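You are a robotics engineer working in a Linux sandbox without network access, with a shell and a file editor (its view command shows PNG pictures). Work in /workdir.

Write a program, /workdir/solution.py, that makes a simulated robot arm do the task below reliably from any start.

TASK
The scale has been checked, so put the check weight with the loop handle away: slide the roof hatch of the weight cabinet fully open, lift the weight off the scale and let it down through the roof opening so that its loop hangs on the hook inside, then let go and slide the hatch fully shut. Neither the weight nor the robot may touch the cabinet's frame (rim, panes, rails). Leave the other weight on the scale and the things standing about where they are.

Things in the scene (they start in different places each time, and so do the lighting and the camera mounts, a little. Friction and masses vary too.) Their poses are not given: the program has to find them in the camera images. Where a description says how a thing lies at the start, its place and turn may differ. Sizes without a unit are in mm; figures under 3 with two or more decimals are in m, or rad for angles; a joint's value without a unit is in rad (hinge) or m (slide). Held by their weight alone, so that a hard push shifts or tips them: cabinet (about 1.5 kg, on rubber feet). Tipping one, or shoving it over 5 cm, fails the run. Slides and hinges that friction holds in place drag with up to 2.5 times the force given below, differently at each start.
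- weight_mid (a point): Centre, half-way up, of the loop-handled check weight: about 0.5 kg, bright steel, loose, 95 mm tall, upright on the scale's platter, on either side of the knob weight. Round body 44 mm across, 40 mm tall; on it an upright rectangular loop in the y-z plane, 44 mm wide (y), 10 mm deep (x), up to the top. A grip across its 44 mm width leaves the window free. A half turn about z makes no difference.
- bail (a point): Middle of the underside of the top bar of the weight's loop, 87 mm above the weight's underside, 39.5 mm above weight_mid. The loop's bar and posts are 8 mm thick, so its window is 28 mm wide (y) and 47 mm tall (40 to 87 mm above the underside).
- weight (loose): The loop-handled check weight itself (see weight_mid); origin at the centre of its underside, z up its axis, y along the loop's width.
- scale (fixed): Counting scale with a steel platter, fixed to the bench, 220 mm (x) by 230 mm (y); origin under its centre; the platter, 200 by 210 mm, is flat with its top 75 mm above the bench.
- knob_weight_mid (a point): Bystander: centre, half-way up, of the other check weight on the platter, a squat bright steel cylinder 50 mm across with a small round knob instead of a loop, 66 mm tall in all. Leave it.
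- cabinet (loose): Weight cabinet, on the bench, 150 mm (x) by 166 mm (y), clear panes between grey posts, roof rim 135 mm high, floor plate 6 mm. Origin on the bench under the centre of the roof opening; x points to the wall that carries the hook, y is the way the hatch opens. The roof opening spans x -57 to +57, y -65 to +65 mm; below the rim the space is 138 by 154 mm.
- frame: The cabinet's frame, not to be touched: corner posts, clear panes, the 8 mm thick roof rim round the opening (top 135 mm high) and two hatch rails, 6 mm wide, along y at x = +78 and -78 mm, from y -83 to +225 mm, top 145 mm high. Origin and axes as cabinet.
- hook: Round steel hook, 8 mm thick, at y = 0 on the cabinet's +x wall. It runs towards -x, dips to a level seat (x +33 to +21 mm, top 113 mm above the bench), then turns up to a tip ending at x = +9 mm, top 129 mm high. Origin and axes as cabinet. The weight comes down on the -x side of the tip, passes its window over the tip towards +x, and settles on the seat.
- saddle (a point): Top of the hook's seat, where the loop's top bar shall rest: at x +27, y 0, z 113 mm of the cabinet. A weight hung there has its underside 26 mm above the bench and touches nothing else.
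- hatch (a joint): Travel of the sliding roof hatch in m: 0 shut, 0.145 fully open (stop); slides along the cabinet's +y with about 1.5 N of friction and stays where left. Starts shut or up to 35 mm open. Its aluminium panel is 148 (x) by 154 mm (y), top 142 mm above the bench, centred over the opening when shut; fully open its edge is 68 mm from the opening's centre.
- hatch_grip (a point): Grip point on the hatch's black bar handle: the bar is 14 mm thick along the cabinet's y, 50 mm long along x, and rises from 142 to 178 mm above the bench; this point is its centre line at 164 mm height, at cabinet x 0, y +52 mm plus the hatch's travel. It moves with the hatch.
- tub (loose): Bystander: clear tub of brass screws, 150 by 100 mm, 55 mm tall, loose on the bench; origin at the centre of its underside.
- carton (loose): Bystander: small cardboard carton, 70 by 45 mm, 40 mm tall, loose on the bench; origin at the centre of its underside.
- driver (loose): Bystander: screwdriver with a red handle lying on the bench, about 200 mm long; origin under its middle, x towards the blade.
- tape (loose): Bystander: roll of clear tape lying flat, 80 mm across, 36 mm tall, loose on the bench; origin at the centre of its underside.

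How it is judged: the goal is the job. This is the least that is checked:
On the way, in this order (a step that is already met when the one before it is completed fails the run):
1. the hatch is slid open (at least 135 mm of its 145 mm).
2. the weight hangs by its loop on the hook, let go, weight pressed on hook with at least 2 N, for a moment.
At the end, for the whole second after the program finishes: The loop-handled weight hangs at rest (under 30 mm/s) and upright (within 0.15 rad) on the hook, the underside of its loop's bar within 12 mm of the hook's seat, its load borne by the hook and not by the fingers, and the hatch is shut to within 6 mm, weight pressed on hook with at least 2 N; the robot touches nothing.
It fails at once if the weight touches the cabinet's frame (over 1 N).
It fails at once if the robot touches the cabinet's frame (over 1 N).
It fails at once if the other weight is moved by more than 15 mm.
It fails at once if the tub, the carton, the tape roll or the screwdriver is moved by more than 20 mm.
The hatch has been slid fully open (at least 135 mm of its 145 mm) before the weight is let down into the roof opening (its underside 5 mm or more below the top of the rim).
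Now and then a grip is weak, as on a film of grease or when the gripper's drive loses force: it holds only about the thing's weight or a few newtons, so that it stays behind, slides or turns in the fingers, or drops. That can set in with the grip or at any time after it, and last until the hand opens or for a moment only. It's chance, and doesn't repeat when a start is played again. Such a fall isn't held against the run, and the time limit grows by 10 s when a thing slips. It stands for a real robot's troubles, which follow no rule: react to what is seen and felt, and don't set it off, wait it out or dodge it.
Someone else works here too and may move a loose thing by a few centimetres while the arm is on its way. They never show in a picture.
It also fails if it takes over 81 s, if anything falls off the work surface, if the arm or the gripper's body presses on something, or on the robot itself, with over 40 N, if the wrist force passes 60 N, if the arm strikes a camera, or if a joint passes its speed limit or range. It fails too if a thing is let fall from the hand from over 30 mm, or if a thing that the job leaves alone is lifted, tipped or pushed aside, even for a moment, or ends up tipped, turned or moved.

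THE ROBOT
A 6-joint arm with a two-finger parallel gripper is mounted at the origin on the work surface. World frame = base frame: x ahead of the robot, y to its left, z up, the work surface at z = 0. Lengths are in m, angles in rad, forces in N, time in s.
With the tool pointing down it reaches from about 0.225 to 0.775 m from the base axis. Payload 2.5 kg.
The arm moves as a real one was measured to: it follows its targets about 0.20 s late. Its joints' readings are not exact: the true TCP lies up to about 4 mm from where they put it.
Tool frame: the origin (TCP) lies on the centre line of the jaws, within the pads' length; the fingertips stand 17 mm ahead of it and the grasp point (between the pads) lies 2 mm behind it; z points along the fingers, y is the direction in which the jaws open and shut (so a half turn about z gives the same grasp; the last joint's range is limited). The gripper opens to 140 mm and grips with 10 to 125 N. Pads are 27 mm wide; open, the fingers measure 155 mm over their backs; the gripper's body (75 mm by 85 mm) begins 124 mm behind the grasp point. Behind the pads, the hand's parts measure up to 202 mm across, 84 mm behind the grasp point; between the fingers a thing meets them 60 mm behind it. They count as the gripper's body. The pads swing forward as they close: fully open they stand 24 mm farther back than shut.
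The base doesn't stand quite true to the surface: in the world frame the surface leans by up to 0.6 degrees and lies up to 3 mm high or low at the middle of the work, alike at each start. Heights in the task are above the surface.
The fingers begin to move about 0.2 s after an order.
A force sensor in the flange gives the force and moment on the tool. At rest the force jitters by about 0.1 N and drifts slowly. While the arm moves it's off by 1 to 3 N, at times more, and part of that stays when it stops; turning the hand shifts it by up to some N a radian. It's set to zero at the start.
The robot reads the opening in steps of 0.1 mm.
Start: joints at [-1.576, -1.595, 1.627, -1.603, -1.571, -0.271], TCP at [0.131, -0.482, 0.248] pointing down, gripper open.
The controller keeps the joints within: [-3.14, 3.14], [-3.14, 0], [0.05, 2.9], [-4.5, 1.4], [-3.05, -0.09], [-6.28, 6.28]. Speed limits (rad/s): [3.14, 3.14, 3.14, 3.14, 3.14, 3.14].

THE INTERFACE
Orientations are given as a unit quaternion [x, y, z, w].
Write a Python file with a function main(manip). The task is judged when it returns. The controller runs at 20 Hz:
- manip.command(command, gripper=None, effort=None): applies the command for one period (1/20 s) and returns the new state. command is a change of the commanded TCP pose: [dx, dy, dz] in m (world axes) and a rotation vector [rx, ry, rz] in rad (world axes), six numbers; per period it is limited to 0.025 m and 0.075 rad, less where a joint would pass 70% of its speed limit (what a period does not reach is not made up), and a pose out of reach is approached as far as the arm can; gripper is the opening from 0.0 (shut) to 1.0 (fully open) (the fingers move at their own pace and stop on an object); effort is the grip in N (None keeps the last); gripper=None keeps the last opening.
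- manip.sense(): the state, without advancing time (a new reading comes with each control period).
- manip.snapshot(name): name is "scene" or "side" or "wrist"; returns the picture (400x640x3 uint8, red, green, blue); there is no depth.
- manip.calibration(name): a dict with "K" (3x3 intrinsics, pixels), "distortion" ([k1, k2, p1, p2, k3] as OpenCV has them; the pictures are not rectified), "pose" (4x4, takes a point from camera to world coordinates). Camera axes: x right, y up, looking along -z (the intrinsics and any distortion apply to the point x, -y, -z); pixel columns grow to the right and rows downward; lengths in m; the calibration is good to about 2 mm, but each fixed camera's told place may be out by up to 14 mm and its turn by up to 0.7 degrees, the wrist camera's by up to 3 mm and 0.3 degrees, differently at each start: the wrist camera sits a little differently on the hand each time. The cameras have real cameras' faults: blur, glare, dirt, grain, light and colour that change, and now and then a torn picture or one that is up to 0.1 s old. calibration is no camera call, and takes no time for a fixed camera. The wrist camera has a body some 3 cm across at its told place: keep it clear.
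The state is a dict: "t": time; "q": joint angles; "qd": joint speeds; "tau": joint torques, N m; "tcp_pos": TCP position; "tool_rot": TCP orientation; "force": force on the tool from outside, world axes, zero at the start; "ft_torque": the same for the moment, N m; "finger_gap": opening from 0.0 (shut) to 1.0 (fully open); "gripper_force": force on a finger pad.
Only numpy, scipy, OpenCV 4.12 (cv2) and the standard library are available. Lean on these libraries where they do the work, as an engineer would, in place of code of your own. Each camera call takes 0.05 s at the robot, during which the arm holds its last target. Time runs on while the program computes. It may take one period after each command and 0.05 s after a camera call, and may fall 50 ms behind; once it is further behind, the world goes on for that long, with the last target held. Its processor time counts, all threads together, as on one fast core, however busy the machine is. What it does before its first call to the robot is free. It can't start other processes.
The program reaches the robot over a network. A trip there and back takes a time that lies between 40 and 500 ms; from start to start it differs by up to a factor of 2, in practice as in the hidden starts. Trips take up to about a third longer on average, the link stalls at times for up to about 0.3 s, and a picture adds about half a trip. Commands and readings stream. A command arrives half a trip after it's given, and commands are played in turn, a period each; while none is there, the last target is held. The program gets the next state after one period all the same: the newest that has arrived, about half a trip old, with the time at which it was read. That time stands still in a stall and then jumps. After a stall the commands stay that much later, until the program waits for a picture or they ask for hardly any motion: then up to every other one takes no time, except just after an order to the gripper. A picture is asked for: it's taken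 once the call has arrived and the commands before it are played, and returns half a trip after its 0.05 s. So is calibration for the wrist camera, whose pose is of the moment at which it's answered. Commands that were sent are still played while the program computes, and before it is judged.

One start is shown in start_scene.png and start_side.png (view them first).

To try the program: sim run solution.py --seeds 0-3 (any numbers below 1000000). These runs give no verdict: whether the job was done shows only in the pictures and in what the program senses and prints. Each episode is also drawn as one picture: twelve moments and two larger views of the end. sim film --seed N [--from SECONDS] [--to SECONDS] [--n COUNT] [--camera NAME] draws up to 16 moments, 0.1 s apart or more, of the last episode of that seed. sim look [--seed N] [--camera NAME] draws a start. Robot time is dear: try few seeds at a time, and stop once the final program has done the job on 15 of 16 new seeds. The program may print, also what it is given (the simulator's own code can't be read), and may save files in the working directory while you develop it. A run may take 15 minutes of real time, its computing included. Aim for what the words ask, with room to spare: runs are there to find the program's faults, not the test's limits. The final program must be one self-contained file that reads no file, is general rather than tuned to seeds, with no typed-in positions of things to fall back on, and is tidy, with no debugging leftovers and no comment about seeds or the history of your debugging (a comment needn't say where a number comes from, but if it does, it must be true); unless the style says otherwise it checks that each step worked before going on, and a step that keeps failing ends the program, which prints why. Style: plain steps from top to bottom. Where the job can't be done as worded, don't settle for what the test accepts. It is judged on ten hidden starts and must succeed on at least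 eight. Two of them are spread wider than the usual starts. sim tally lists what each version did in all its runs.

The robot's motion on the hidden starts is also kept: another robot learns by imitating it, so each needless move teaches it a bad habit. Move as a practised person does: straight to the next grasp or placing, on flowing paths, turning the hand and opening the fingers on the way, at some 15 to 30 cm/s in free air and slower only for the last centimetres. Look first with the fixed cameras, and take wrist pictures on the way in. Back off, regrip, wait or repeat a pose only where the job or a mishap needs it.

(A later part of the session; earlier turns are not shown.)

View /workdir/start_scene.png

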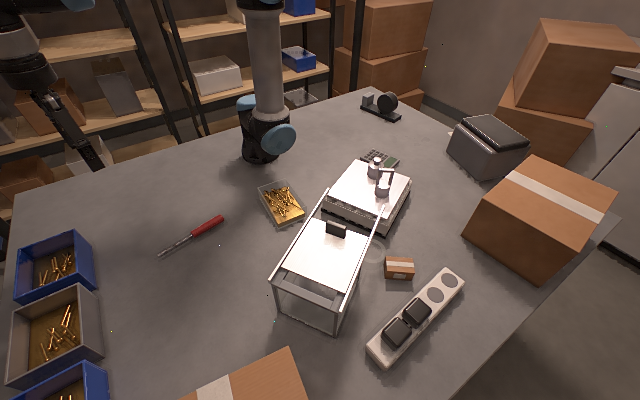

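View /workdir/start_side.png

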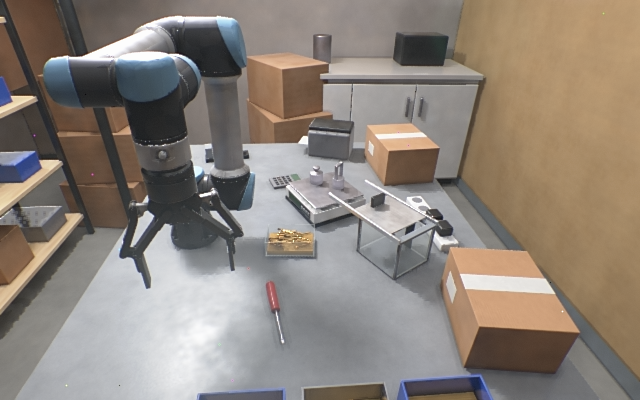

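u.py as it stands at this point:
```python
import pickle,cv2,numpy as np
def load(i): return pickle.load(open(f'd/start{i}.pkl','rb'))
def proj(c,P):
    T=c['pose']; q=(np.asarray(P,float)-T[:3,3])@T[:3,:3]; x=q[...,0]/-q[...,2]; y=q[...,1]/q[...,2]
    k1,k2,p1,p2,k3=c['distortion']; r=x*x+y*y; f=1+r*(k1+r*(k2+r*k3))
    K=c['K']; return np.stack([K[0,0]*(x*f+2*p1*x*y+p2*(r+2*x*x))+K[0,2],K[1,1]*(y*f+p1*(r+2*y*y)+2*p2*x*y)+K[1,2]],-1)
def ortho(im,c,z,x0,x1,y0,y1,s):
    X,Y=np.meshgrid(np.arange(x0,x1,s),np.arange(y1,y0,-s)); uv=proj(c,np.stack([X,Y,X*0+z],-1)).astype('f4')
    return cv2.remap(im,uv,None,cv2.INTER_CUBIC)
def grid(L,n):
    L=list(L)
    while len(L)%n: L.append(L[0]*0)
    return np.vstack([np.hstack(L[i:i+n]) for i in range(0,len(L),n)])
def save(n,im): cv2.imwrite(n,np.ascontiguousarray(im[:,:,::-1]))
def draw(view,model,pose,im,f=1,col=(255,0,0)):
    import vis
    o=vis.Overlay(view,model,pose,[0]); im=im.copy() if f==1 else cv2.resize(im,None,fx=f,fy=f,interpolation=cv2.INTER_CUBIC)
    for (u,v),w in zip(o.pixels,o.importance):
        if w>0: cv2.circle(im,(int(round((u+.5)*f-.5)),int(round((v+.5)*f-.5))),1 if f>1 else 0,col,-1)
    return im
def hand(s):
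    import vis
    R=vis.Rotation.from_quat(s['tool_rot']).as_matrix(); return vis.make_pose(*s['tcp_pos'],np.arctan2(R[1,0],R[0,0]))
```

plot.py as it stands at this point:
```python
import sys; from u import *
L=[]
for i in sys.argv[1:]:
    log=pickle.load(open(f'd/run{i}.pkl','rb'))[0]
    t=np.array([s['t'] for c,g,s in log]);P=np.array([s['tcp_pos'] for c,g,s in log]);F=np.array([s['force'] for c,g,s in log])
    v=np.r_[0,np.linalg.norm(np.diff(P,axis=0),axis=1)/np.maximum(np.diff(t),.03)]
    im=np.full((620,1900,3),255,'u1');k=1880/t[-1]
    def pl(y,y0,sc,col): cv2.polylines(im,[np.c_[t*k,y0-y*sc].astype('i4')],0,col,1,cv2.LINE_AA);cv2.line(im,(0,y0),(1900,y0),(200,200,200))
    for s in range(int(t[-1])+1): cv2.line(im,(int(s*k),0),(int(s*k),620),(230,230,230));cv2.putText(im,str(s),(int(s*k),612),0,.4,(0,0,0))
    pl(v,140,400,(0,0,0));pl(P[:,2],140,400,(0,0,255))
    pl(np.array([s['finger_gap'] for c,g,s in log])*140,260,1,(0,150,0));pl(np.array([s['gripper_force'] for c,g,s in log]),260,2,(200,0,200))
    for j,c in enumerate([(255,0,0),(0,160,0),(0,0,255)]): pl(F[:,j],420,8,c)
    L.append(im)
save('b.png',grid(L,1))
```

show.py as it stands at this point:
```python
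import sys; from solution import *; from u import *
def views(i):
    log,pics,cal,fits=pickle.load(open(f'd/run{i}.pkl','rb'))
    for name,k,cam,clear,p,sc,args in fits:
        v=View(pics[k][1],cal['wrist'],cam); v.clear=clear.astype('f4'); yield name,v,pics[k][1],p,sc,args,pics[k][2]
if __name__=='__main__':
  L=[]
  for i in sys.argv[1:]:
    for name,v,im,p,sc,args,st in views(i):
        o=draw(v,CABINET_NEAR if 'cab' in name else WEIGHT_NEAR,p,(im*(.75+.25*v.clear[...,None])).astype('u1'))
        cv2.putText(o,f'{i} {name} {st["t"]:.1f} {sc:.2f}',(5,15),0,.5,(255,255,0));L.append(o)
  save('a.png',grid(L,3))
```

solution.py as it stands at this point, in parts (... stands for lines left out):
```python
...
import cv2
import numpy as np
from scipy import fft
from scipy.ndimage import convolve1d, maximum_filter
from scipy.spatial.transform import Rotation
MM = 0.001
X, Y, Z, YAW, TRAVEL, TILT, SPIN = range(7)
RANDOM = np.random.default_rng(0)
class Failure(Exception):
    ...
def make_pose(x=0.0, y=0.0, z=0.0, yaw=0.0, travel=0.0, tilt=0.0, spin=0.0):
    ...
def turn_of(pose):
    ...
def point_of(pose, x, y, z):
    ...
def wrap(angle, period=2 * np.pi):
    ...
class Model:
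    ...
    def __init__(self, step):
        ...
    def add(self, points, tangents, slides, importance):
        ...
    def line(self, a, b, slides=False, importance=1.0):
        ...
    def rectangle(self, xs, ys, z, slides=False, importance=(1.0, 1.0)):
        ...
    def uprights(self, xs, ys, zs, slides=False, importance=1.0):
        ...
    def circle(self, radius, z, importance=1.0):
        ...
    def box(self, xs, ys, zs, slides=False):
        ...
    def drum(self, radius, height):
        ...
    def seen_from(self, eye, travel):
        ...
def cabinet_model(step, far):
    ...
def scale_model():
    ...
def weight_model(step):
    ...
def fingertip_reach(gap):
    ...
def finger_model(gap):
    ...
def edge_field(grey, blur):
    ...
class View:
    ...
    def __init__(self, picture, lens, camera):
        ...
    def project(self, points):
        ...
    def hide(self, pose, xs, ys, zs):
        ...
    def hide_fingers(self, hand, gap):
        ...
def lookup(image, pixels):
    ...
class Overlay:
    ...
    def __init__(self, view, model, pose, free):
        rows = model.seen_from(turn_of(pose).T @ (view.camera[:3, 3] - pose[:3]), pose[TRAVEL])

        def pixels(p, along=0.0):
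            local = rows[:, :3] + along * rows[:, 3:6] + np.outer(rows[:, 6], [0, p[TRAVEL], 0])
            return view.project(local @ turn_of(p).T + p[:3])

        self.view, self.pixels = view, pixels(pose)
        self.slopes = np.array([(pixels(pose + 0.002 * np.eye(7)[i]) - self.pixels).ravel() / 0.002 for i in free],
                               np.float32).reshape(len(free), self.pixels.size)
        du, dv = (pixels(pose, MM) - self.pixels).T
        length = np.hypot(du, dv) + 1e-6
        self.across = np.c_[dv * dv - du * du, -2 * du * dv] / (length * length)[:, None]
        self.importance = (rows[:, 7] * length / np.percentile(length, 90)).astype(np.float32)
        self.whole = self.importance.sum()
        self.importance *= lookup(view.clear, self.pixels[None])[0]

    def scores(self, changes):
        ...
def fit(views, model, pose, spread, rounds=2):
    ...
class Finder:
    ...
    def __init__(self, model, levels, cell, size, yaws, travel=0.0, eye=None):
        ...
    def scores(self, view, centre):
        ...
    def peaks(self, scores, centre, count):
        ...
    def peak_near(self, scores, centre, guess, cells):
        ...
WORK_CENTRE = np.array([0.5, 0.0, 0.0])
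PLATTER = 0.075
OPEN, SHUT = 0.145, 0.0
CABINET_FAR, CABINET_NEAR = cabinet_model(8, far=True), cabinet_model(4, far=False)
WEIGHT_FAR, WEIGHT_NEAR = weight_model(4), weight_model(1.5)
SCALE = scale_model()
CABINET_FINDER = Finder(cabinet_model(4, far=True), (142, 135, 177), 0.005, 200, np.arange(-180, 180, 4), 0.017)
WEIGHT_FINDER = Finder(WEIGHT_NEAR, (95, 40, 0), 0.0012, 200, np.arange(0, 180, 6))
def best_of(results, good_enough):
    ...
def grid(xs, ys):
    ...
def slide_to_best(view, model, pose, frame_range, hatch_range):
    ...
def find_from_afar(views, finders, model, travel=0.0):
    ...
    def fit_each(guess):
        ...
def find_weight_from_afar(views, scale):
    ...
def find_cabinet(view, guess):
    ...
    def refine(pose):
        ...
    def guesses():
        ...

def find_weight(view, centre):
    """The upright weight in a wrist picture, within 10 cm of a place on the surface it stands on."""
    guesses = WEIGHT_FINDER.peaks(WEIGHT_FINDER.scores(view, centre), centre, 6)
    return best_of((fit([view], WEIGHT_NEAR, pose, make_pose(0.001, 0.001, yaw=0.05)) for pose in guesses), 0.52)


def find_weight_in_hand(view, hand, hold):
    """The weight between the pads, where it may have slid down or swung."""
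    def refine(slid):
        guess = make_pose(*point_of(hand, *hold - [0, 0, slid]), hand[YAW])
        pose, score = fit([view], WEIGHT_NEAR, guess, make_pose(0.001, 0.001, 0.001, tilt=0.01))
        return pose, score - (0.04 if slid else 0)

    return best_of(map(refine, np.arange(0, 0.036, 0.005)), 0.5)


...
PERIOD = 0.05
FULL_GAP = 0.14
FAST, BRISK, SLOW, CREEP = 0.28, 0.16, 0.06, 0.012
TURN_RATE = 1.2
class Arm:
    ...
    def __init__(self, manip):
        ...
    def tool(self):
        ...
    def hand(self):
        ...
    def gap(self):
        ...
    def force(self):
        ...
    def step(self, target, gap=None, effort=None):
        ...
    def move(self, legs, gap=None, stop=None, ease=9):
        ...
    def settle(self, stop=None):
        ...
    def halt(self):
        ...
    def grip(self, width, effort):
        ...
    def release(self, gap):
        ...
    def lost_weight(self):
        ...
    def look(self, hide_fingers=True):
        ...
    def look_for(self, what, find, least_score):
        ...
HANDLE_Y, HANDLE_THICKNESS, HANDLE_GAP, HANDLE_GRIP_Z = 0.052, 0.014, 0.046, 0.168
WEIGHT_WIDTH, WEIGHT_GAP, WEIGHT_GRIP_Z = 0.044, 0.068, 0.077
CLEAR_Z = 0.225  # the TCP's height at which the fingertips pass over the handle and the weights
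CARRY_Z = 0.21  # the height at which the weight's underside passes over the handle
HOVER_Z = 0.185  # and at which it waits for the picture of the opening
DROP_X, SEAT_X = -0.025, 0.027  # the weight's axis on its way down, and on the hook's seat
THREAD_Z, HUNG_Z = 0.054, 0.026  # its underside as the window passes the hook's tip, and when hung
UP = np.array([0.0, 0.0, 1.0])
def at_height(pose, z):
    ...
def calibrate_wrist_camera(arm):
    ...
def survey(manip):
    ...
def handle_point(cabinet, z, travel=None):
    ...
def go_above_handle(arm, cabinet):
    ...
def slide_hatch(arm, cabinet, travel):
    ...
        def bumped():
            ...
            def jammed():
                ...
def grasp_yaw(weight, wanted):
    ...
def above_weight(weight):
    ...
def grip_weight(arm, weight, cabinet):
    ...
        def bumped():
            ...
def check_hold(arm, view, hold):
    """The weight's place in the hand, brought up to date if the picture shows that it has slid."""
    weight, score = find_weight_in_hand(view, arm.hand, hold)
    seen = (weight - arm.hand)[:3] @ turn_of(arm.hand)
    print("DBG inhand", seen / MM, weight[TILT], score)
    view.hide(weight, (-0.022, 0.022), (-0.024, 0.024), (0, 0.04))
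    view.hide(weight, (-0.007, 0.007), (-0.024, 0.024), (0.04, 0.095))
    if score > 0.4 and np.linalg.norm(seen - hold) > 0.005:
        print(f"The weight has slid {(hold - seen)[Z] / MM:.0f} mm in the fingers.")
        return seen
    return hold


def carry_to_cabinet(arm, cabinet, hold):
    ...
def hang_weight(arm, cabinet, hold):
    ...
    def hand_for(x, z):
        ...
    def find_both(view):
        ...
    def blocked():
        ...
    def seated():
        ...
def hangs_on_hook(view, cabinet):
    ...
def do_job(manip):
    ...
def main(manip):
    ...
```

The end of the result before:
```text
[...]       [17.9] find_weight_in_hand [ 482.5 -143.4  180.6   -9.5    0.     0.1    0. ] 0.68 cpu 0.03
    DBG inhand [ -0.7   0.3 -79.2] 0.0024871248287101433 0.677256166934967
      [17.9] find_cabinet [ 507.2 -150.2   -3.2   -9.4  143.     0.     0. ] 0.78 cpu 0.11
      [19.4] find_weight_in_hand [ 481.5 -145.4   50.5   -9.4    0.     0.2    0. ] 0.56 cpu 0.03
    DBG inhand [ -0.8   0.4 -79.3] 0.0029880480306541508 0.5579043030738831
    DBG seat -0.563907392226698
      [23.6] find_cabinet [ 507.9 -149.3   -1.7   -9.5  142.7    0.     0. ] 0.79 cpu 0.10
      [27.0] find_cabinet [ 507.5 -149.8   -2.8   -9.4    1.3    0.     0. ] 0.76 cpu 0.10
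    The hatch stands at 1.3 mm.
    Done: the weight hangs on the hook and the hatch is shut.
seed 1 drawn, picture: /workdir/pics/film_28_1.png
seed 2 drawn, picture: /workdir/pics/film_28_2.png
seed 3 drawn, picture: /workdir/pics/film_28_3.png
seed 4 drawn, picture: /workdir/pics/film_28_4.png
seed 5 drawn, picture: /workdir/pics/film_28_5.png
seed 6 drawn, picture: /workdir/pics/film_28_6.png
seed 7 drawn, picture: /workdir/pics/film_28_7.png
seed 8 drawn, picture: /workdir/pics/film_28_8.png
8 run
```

```bash
cd /workdir; python3 - <<'E'
from u import *
np.set_printoptions(precision=3,suppress=True)
for i,t0 in((2,4.0),(3,2.7),(8,4.7)):
    log=pickle.load(open(f'd/run{i}.pkl','rb'))[0]
    g=[s for c,g,s in log if s['gripper_force']>3][0]
    for c,_,s in log:
        if abs(s['t']-t0)<.11: print(i,round(s['t'],2),s['tcp_pos']-g['tcp_pos'],s['finger_gap'].__round__(2),'grip at',round(g['t'],2))
E
python3 plot.py 2 8; sim film --seed 8 --from 4.2 --to 5.7 --n 8 --camera wrist
```

View /workdir/b.png

```text
2 3.93 [0.001 0.001 0.032] 0.33 grip at 4.58
2 3.98 [0.001 0.001 0.027] 0.33 grip at 4.58
2 4.03 [0.    0.    0.022] 0.33 grip at 4.58
2 4.08 [0.    0.    0.017] 0.33 grip at 4.58
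3 2.62 [-0.164 -0.168  0.075] 0.33 grip at 5.26
3 2.67 [-0.153 -0.159  0.075] 0.33 grip at 5.26
3 2.72 [-0.142 -0.151  0.075] 0.33 grip at 5.26
3 2.77 [-0.131 -0.142  0.075] 0.33 grip at 5.26
8 4.59 [ 0.001 -0.001  0.03 ] 0.33 grip at 5.24
8 4.64 [ 0.    -0.001  0.025] 0.33 grip at 5.24
8 4.69 [ 0.    -0.001  0.02 ] 0.33 grip at 5.24
8 4.74 [ 0.    -0.     0.015] 0.33 grip at 5.24
8 4.79 [-0.    -0.     0.011] 0.33 grip at 5.24
picture: /workdir/pics/part_0_8.png
```

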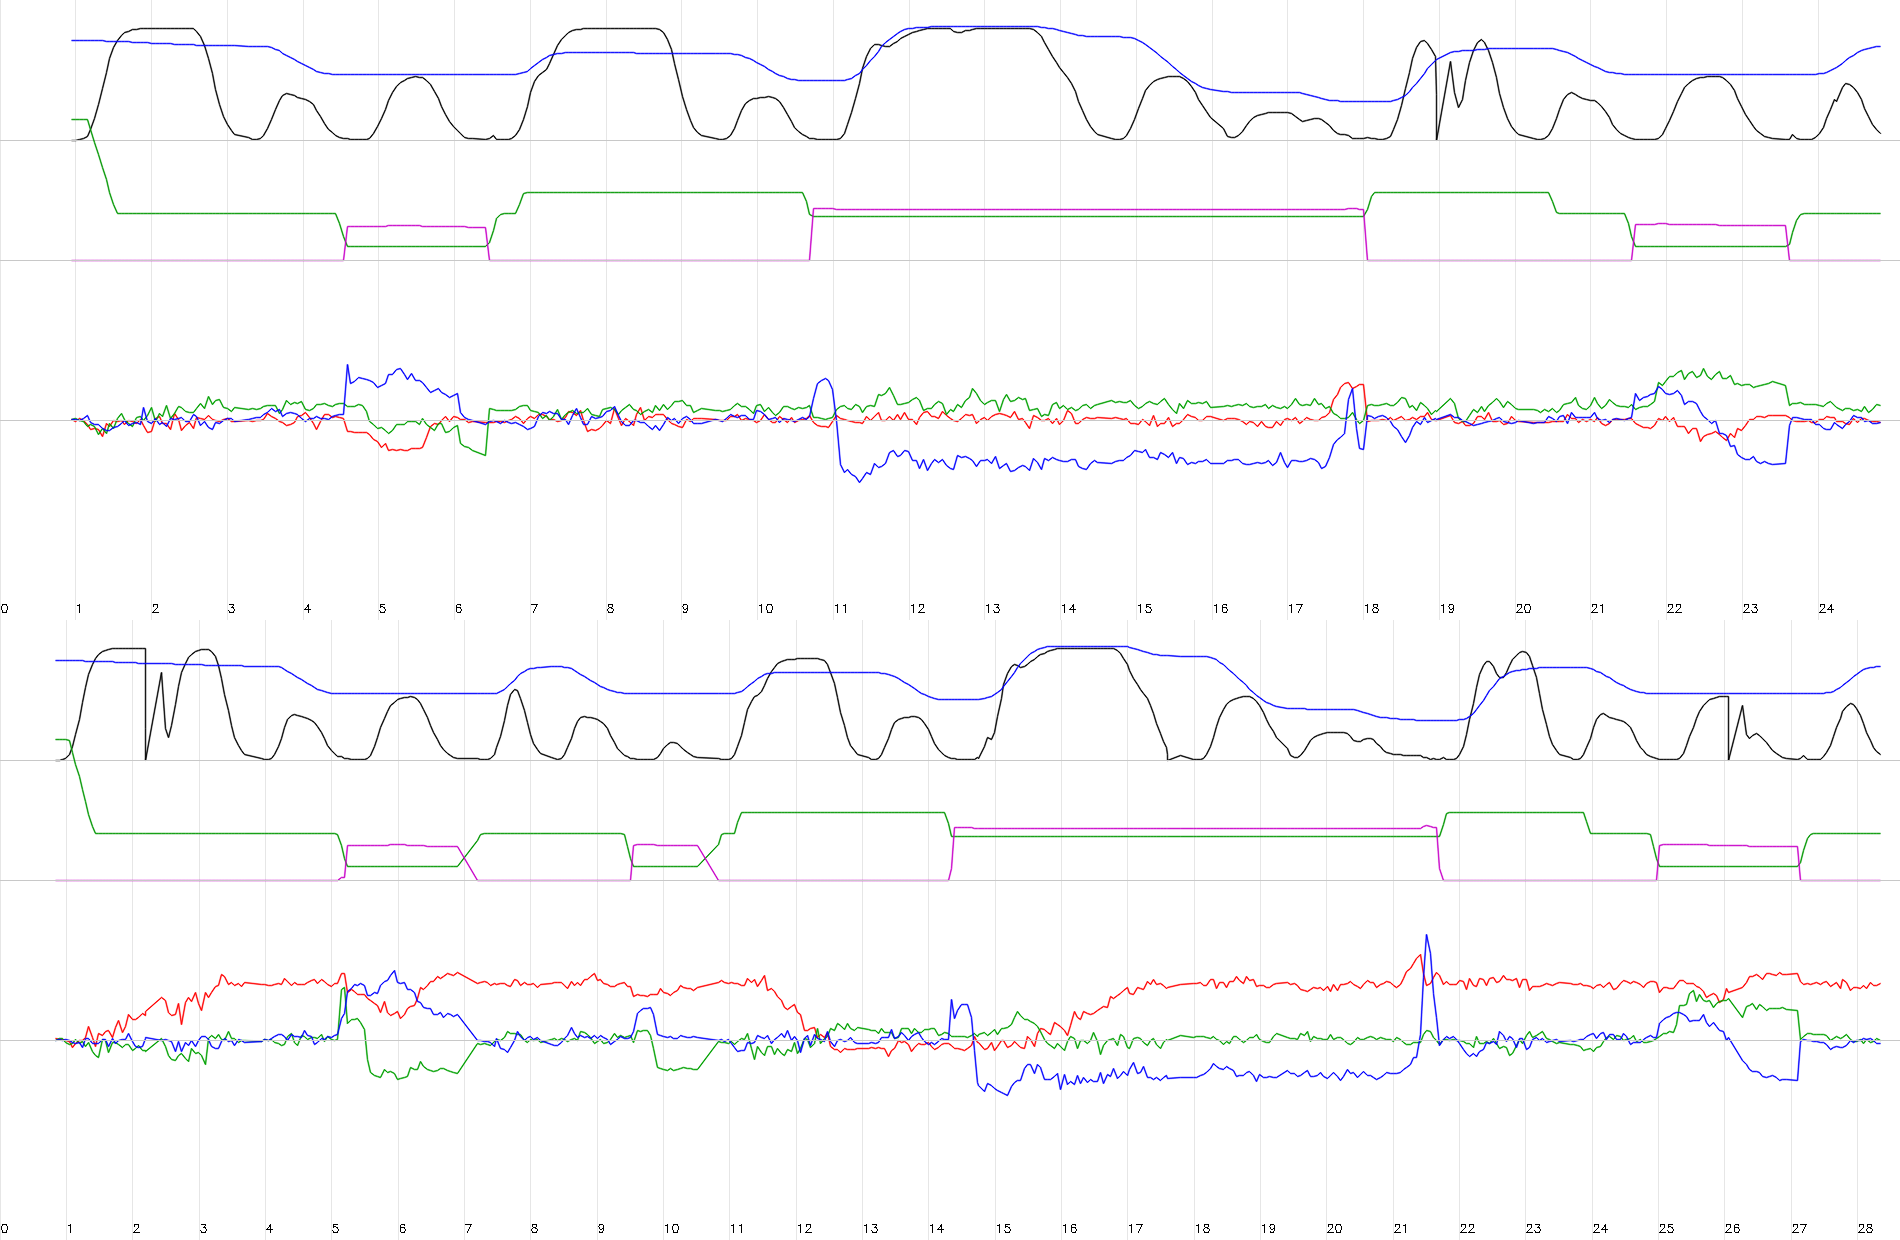

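```bash
cd /workdir; cat > t6.py <<'E'
from show import *
import solution as S
np.set_printoptions(precision=1,suppress=True,linewidth=170)
M=[]
for i in sys.argv[1:]:
    for name,v,im,p,sc,args,st in views(i):
        if name=='find_weight':
            c=args[0][:3]
            R=[fit([v],WEIGHT_NEAR,g,make_pose(.001,.001,yaw=.05)) for g in WEIGHT_FINDER.peaks(WEIGHT_FINDER.scores(v,c),c,12)]
            print(i,round(sc,2),[(round(s,2),int(np.linalg.norm((q-p)[:2])*1e3)) for q,s in R])
            u,w=v.project(point_of(p,0,0,.06)).astype(int)*3;M.append(np.pad(draw(v,WEIGHT_NEAR,p,im,3),((200,200),(200,200),(0,0)))[w+30:w+370,u+30:u+370])
save('a.png',grid(M,5))
E
python3 t6.py 0 1 2 3 4 5 6 7 8
```

View /workdir/a.png

```text
0 0.57 [(0.57, 0), (0.35, 113), (0.32, 15), (0.33, 12), (0.29, 81), (0.28, 46), (0.26, 72), (0.3, 14), (0.26, 51), (0.26, 36), (0.3, 24), (0.26, 95)]
1 0.61 [(0.61, 0), (0.46, 128), (0.5, 120), (0.41, 83), (0.38, 111), (0.45, 70), (0.44, 72), (0.44, 78), (0.48, 69), (0.47, 67), (0.34, 125), (0.36, 9)]
2 0.59 [(0.59, 0), (0.32, 92), (0.3, 113), (0.39, 84), (0.31, 10), (0.33, 108), (0.33, 118), (0.26, 66), (0.26, 123), (0.27, 105), (0.28, 97), (0.14, 124)]
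3 0.61 [(0.61, 0), (0.29, 111), (0.34, 9), (0.27, 89), (0.31, 71), (0.29, 11), (0.24, 92), (0.34, 94), (0.29, 103), (0.26, 133), (0.23, 27), (0.26, 115)]
4 0.58 [(0.58, 0), (0.58, 0), (0.58, 0), (0.33, 10), (0.31, 17), (0.28, 28), (0.29, 34), (0.28, 27), (0.32, 9), (0.26, 90), (0.3, 11), (0.29, 82)]
5 0.52 [(0.31, 65), (0.52, 0), (0.3, 60), (0.3, 62), (0.29, 62), (0.25, 86), (0.35, 51), (0.43, 42), (0.18, 107), (0.33, 51), (0.4, 35), (0.33, 38)]
6 0.48 [(0.48, 0), (0.29, 21), (0.37, 25), (0.25, 30), (0.28, 9), (0.31, 32), (0.3, 115), (0.31, 31), (0.21, 25), (0.27, 34), (0.21, 131), (0.25, 33)]
7 0.47 [(0.48, 0), (0.31, 16), (0.28, 143), (0.26, 129), (0.3, 75), (0.33, 109), (0.31, 56), (0.26, 134), (0.26, 75), (0.28, 130), (0.28, 136), (0.29, 65)]
8 0.65 [(0.65, 0), (0.32, 9), (0.26, 135), (0.27, 99), (0.32, 139), (0.32, 129), (0.28, 119), (0.32, 125), (0.35, 15), (0.27, 106), (0.25, 82), (0.32, 149)]
```

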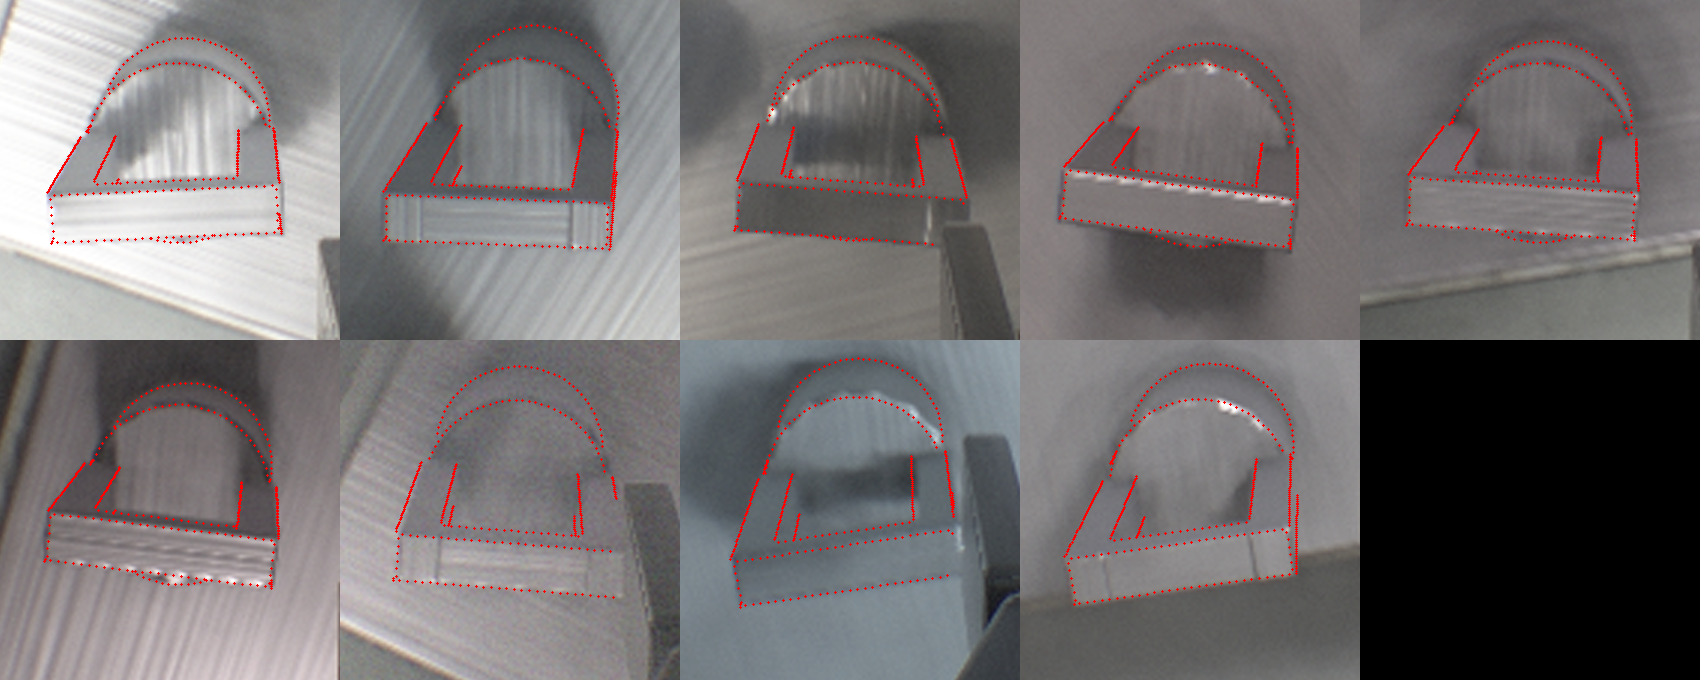

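```bash
cd /workdir; cat > t6.py <<'E'
from show import *
import solution as S
def dist(v,p):
    o=Overlay(v,WEIGHT_NEAR,p,[0,1]);a=np.arange(24)*2.4;r=np.linspace(.0015,.006,24)
    s=o.scores(np.vstack([[0,0],np.c_[r*np.cos(a),r*np.sin(a)]]))/max(o.importance.sum(),.8*o.whole)
    return s[0]-s[1:].mean()
for i in sys.argv[1:]:
    for name,v,im,p,sc,args,st in views(i):
        if name=='find_weight':
            c=args[0][:3]
            R=[fit([v],WEIGHT_NEAR,g,make_pose(.001,.001,yaw=.05)) for g in WEIGHT_FINDER.peaks(WEIGHT_FINDER.scores(v,c),c,20)]
            print(i,round(sc,2),round(dist(v,p),2),[(round(float(d),2),e) for d,e in sorted([(dist(v,q),int(np.linalg.norm((q-p)[:2])*1e3)) for q,s in R])[::-1][:6]])
E
python3 t6.py 0 1 2 3 4 5 6 7 8
```

```text
0 0.57 0.31 [(0.31, 0), (0.19, 89), (0.18, 113), (0.17, 82), (0.16, 21), (0.15, 21)]
1 0.61 0.38 [(0.38, 0), (0.36, 120), (0.31, 128), (0.3, 68), (0.29, 67), (0.28, 122)]
2 0.59 0.39 [(0.39, 0), (0.21, 84), (0.2, 115), (0.19, 108), (0.19, 91), (0.18, 97)]
3 0.61 0.38 [(0.38, 0), (0.19, 9), (0.16, 9), (0.16, 94), (0.15, 146), (0.14, 115)]
4 0.58 0.34 [(0.34, 0), (0.34, 0), (0.34, 0), (0.15, 11), (0.15, 10), (0.15, 28)]
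5 0.52 0.28 [(0.28, 0), (0.17, 55), (0.17, 51), (0.16, 53), (0.16, 51), (0.15, 53)]
6 0.48 0.29 [(0.29, 0), (0.21, 25), (0.17, 31), (0.17, 115), (0.16, 32), (0.15, 9)]
7 0.47 0.24 [(0.24, 0), (0.2, 101), (0.2, 107), (0.15, 111), (0.14, 130), (0.14, 136)]
8 0.65 0.42 [(0.42, 0), (0.2, 15), (0.17, 85), (0.17, 119), (0.17, 129), (0.16, 78)]
```

```bash
cd /workdir; cat > t7.py <<'E'
from show import *
L=[]
for i in (1,5,7):
    for name,v,im,p,sc,args,st in views(i):
        if name=='find_weight':
            c=args[0][:3];o=im.copy()
            for g in WEIGHT_FINDER.peaks(WEIGHT_FINDER.scores(v,c),c,5):
                q,s=fit([v],WEIGHT_NEAR,g,make_pose(.001,.001,yaw=.05));o=draw(v,WEIGHT_NEAR,q,o)
            L+=[o,np.repeat((np.linalg.norm(v.field,axis=2)*200).clip(0,255).astype('u1')[...,None],3,2)]
save('a.png',cv2.resize(grid(L,2),None,fx=1.4,fy=1.4))
E
python3 t7.py
```

View /workdir/a.png

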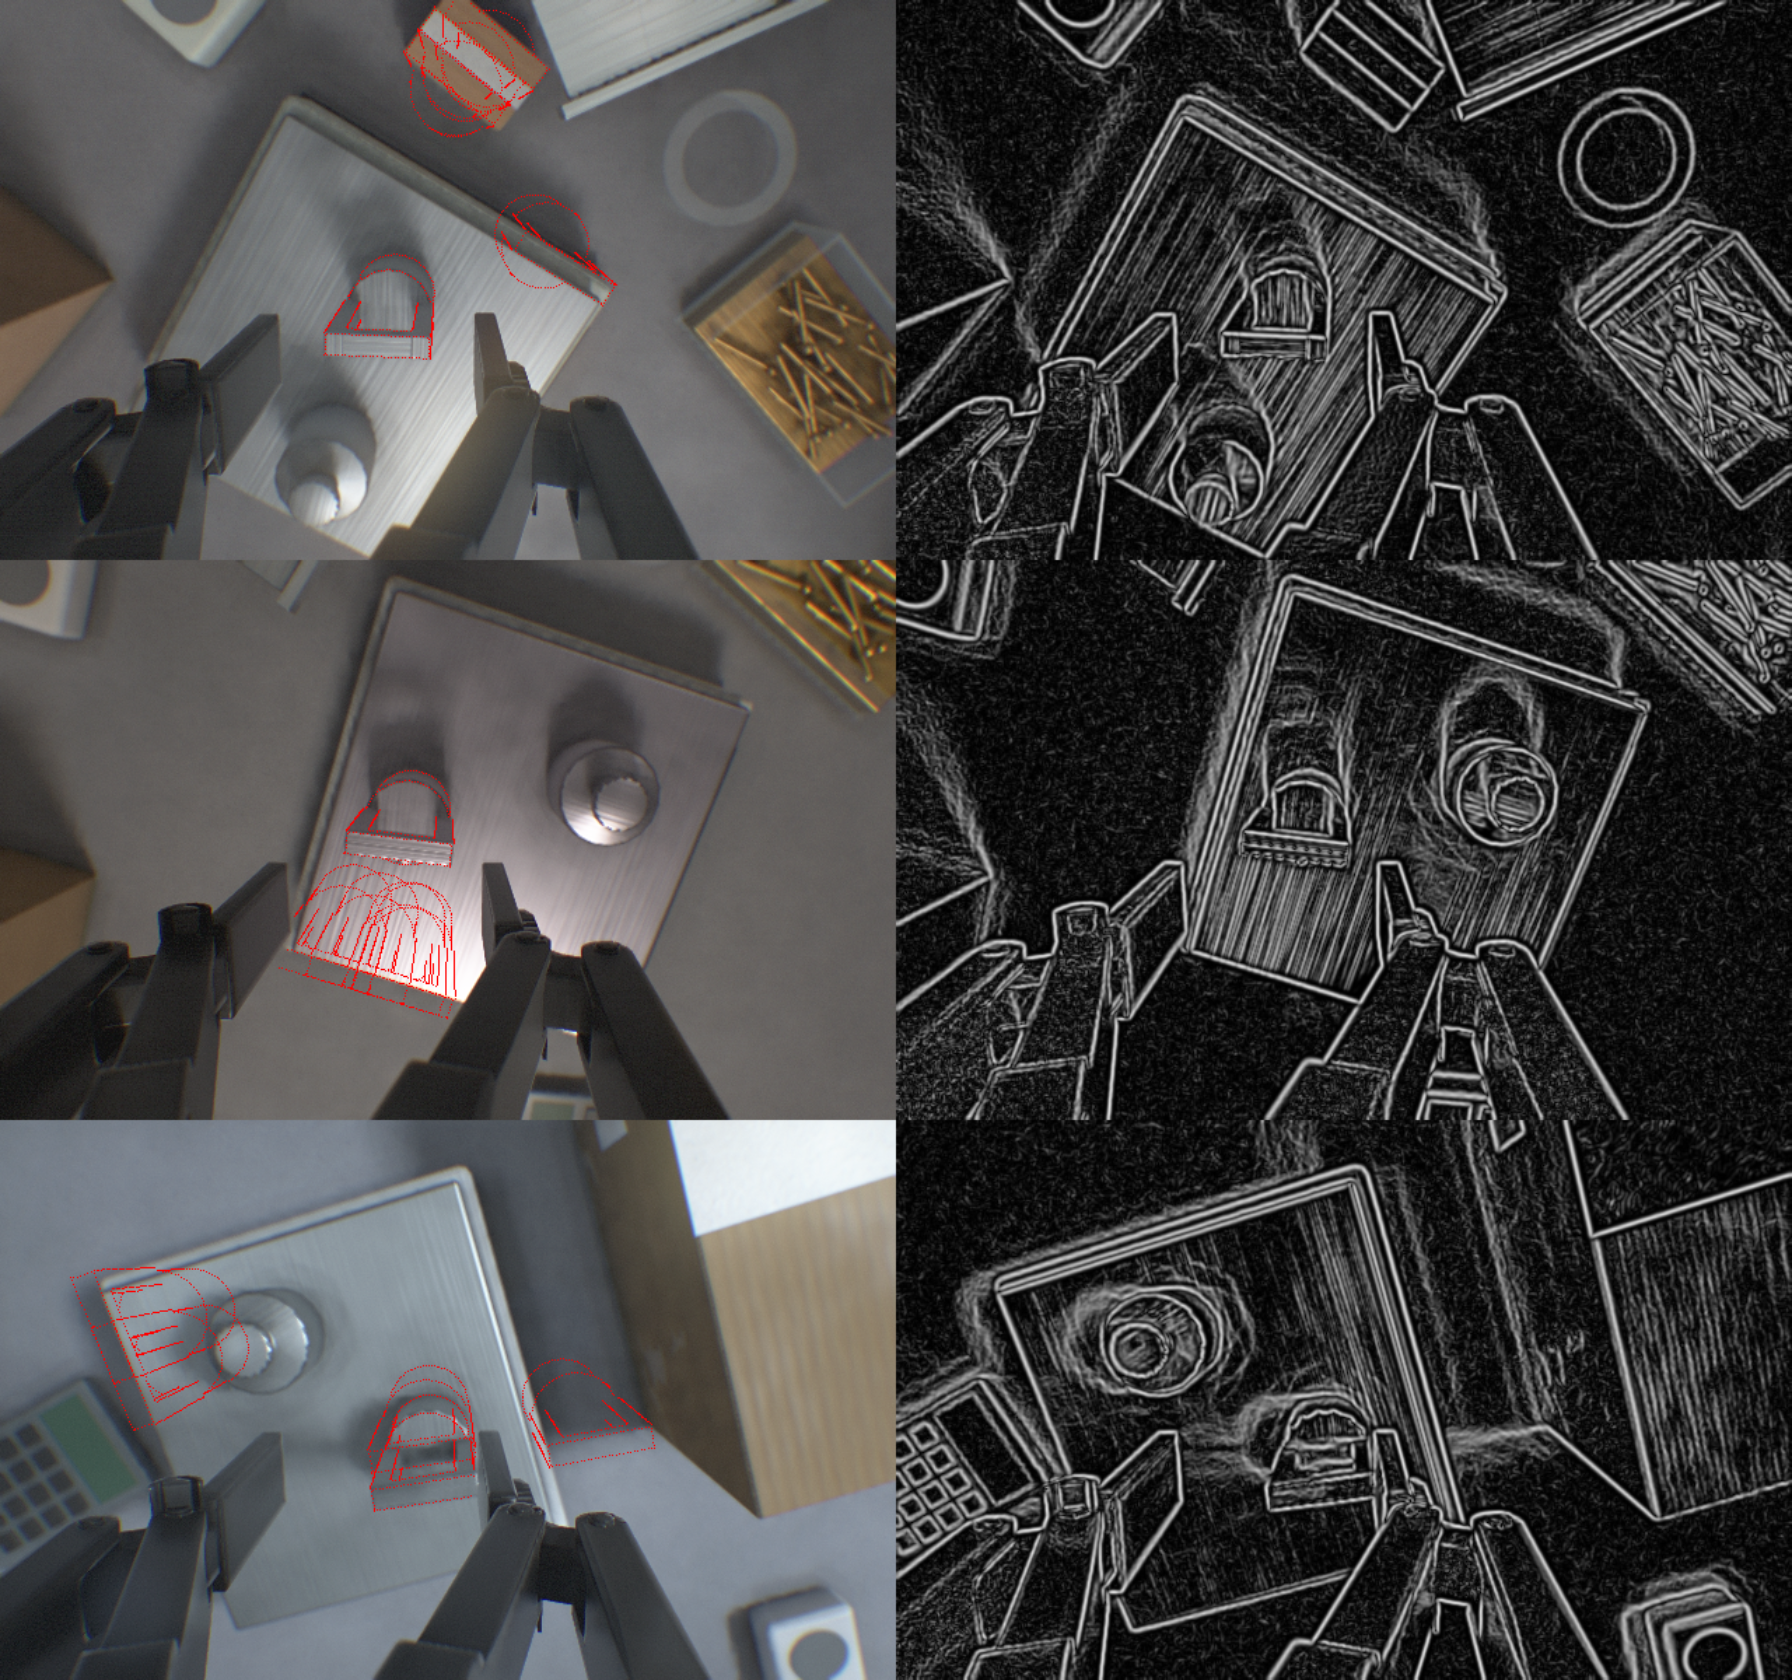

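```bash
cd /workdir; sed -i 's/        self.view, self.pixels = view, pixels(pose)/        self.view, self.rows, self.pixels = view, rows, pixels(pose)/' solution.py; cat > t6.py <<'E'
from show import *
def dist(v,p):
    o=Overlay(v,WEIGHT_NEAR,p,[0,1]);a=np.arange(24)*2.4;r=np.linspace(.0015,.006,24);ch=np.vstack([[0,0],np.c_[r*np.cos(a),r*np.sin(a)]])
    f=lookup(v.field,o.pixels+(ch.astype('f4')@o.slopes).reshape(25,-1,2))
    m=(f*o.across).sum(2); m=np.maximum(m*2-np.linalg.norm(f,axis=2),0); c=m[0]-m[1:].mean(0)
    P=[];body=o.rows[:,2]<.0401
    for k in(body,~body): P.append(max(c[k]@o.importance[k]/max(o.importance[k].sum(),1e-6),0))
    return np.sqrt(P[0]*P[1])*min(1,o.importance.sum()/o.whole/.8),np.round(P,2)
for i in sys.argv[1:]:
    for name,v,im,p,sc,args,st in views(i):
        if name=='find_weight':
            c=args[0][:3]
            R=[fit([v],WEIGHT_NEAR,g,make_pose(.001,.001,yaw=.05)) for g in WEIGHT_FINDER.peaks(WEIGHT_FINDER.scores(v,c),c,20)]
            print(i,round(sc,2),dist(v,p)[1],[(round(float(d),2),e) for d,e in sorted([(dist(v,q)[0],int(np.linalg.norm((q-p)[:2])*1e3)) for q,s in R])[::-1][:6]])
        if name=='find_weight_in_hand': print('      inhand',dist(v,p))
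E
python3 t6.py 0 1 2 3 4 5 6 7 8
```

```text
0 0.57 [0.23 0.34] [(0.28, 0), (0.12, 21), (0.11, 12), (0.1, 72), (0.09, 14), (0.08, 24)]
      inhand (np.float32(0.27067947), array([0.31, 0.32], dtype=float32))
1 0.61 [0.25 0.41] [(0.32, 0), (0.15, 125), (0.15, 145), (0.12, 128), (0.09, 111), (0.06, 18)]
      inhand (np.float32(0.45903322), array([0.49, 0.64], dtype=float32))
      inhand (np.float32(0.30467203), array([0.28, 0.49], dtype=float32))
2 0.59 [0.21 0.46] [(0.31, 0), (0.14, 92), (0.13, 80), (0.13, 113), (0.12, 10), (0.11, 97)]
      inhand (np.float32(0.37125477), array([0.35, 0.57], dtype=float32))
      inhand (np.float32(0.33210585), array([0.36, 0.45], dtype=float32))
3 0.61 [0.25 0.41] [(0.32, 0), (0.11, 111), (0.1, 103), (0.09, 94), (0.09, 115), (0.09, 92)]
      inhand (np.float32(0.41258207), array([0.45, 0.56], dtype=float32))
      inhand (np.float32(0.35943758), array([0.43, 0.44], dtype=float32))
4 0.58 [0.13 0.42] [(0.23, 0), (0.23, 0), (0.23, 0), (0.12, 28), (0.1, 82), (0.09, 17)]
      inhand (np.float32(0.43496022), array([0.52, 0.54], dtype=float32))
      inhand (np.float32(0.4174321), array([0.46, 0.58], dtype=float32))
5 0.52 [0.26 0.26] [(0.26, 0), (0.08, 118), (0.08, 62), (0.07, 61), (0.07, 38), (0.07, 51)]
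      inhand (np.float32(0.3293523), array([0.33, 0.48], dtype=float32))
      inhand (np.float32(0.20850118), array([0.16, 0.4 ], dtype=float32))
6 0.48 [0.2  0.31] [(0.25, 0), (0.1, 32), (0.1, 115), (0.09, 34), (0.09, 33), (0.08, 38)]
      inhand (np.float32(0.3920256), array([0.48, 0.46], dtype=float32))
      inhand (np.float32(0.30121017), array([0.33, 0.39], dtype=float32))
7 0.47 [0.12 0.27] [(0.18, 0), (0.09, 136), (0.08, 52), (0.07, 132), (0.07, 78), (0.07, 143)]
      inhand (np.float32(0.4038985), array([0.43, 0.57], dtype=float32))
      inhand (np.float32(0.33440876), array([0.33, 0.45], dtype=float32))
8 0.65 [0.15 0.49] [(0.28, 0), (0.11, 140), (0.09, 18), (0.08, 135), (0.08, 59), (0.07, 138)]
      inhand (np.float32(0.37901562), array([0.38, 0.55], dtype=float32))
      inhand (np.float32(0.2481931), array([0.22, 0.41], dtype=float32))
```

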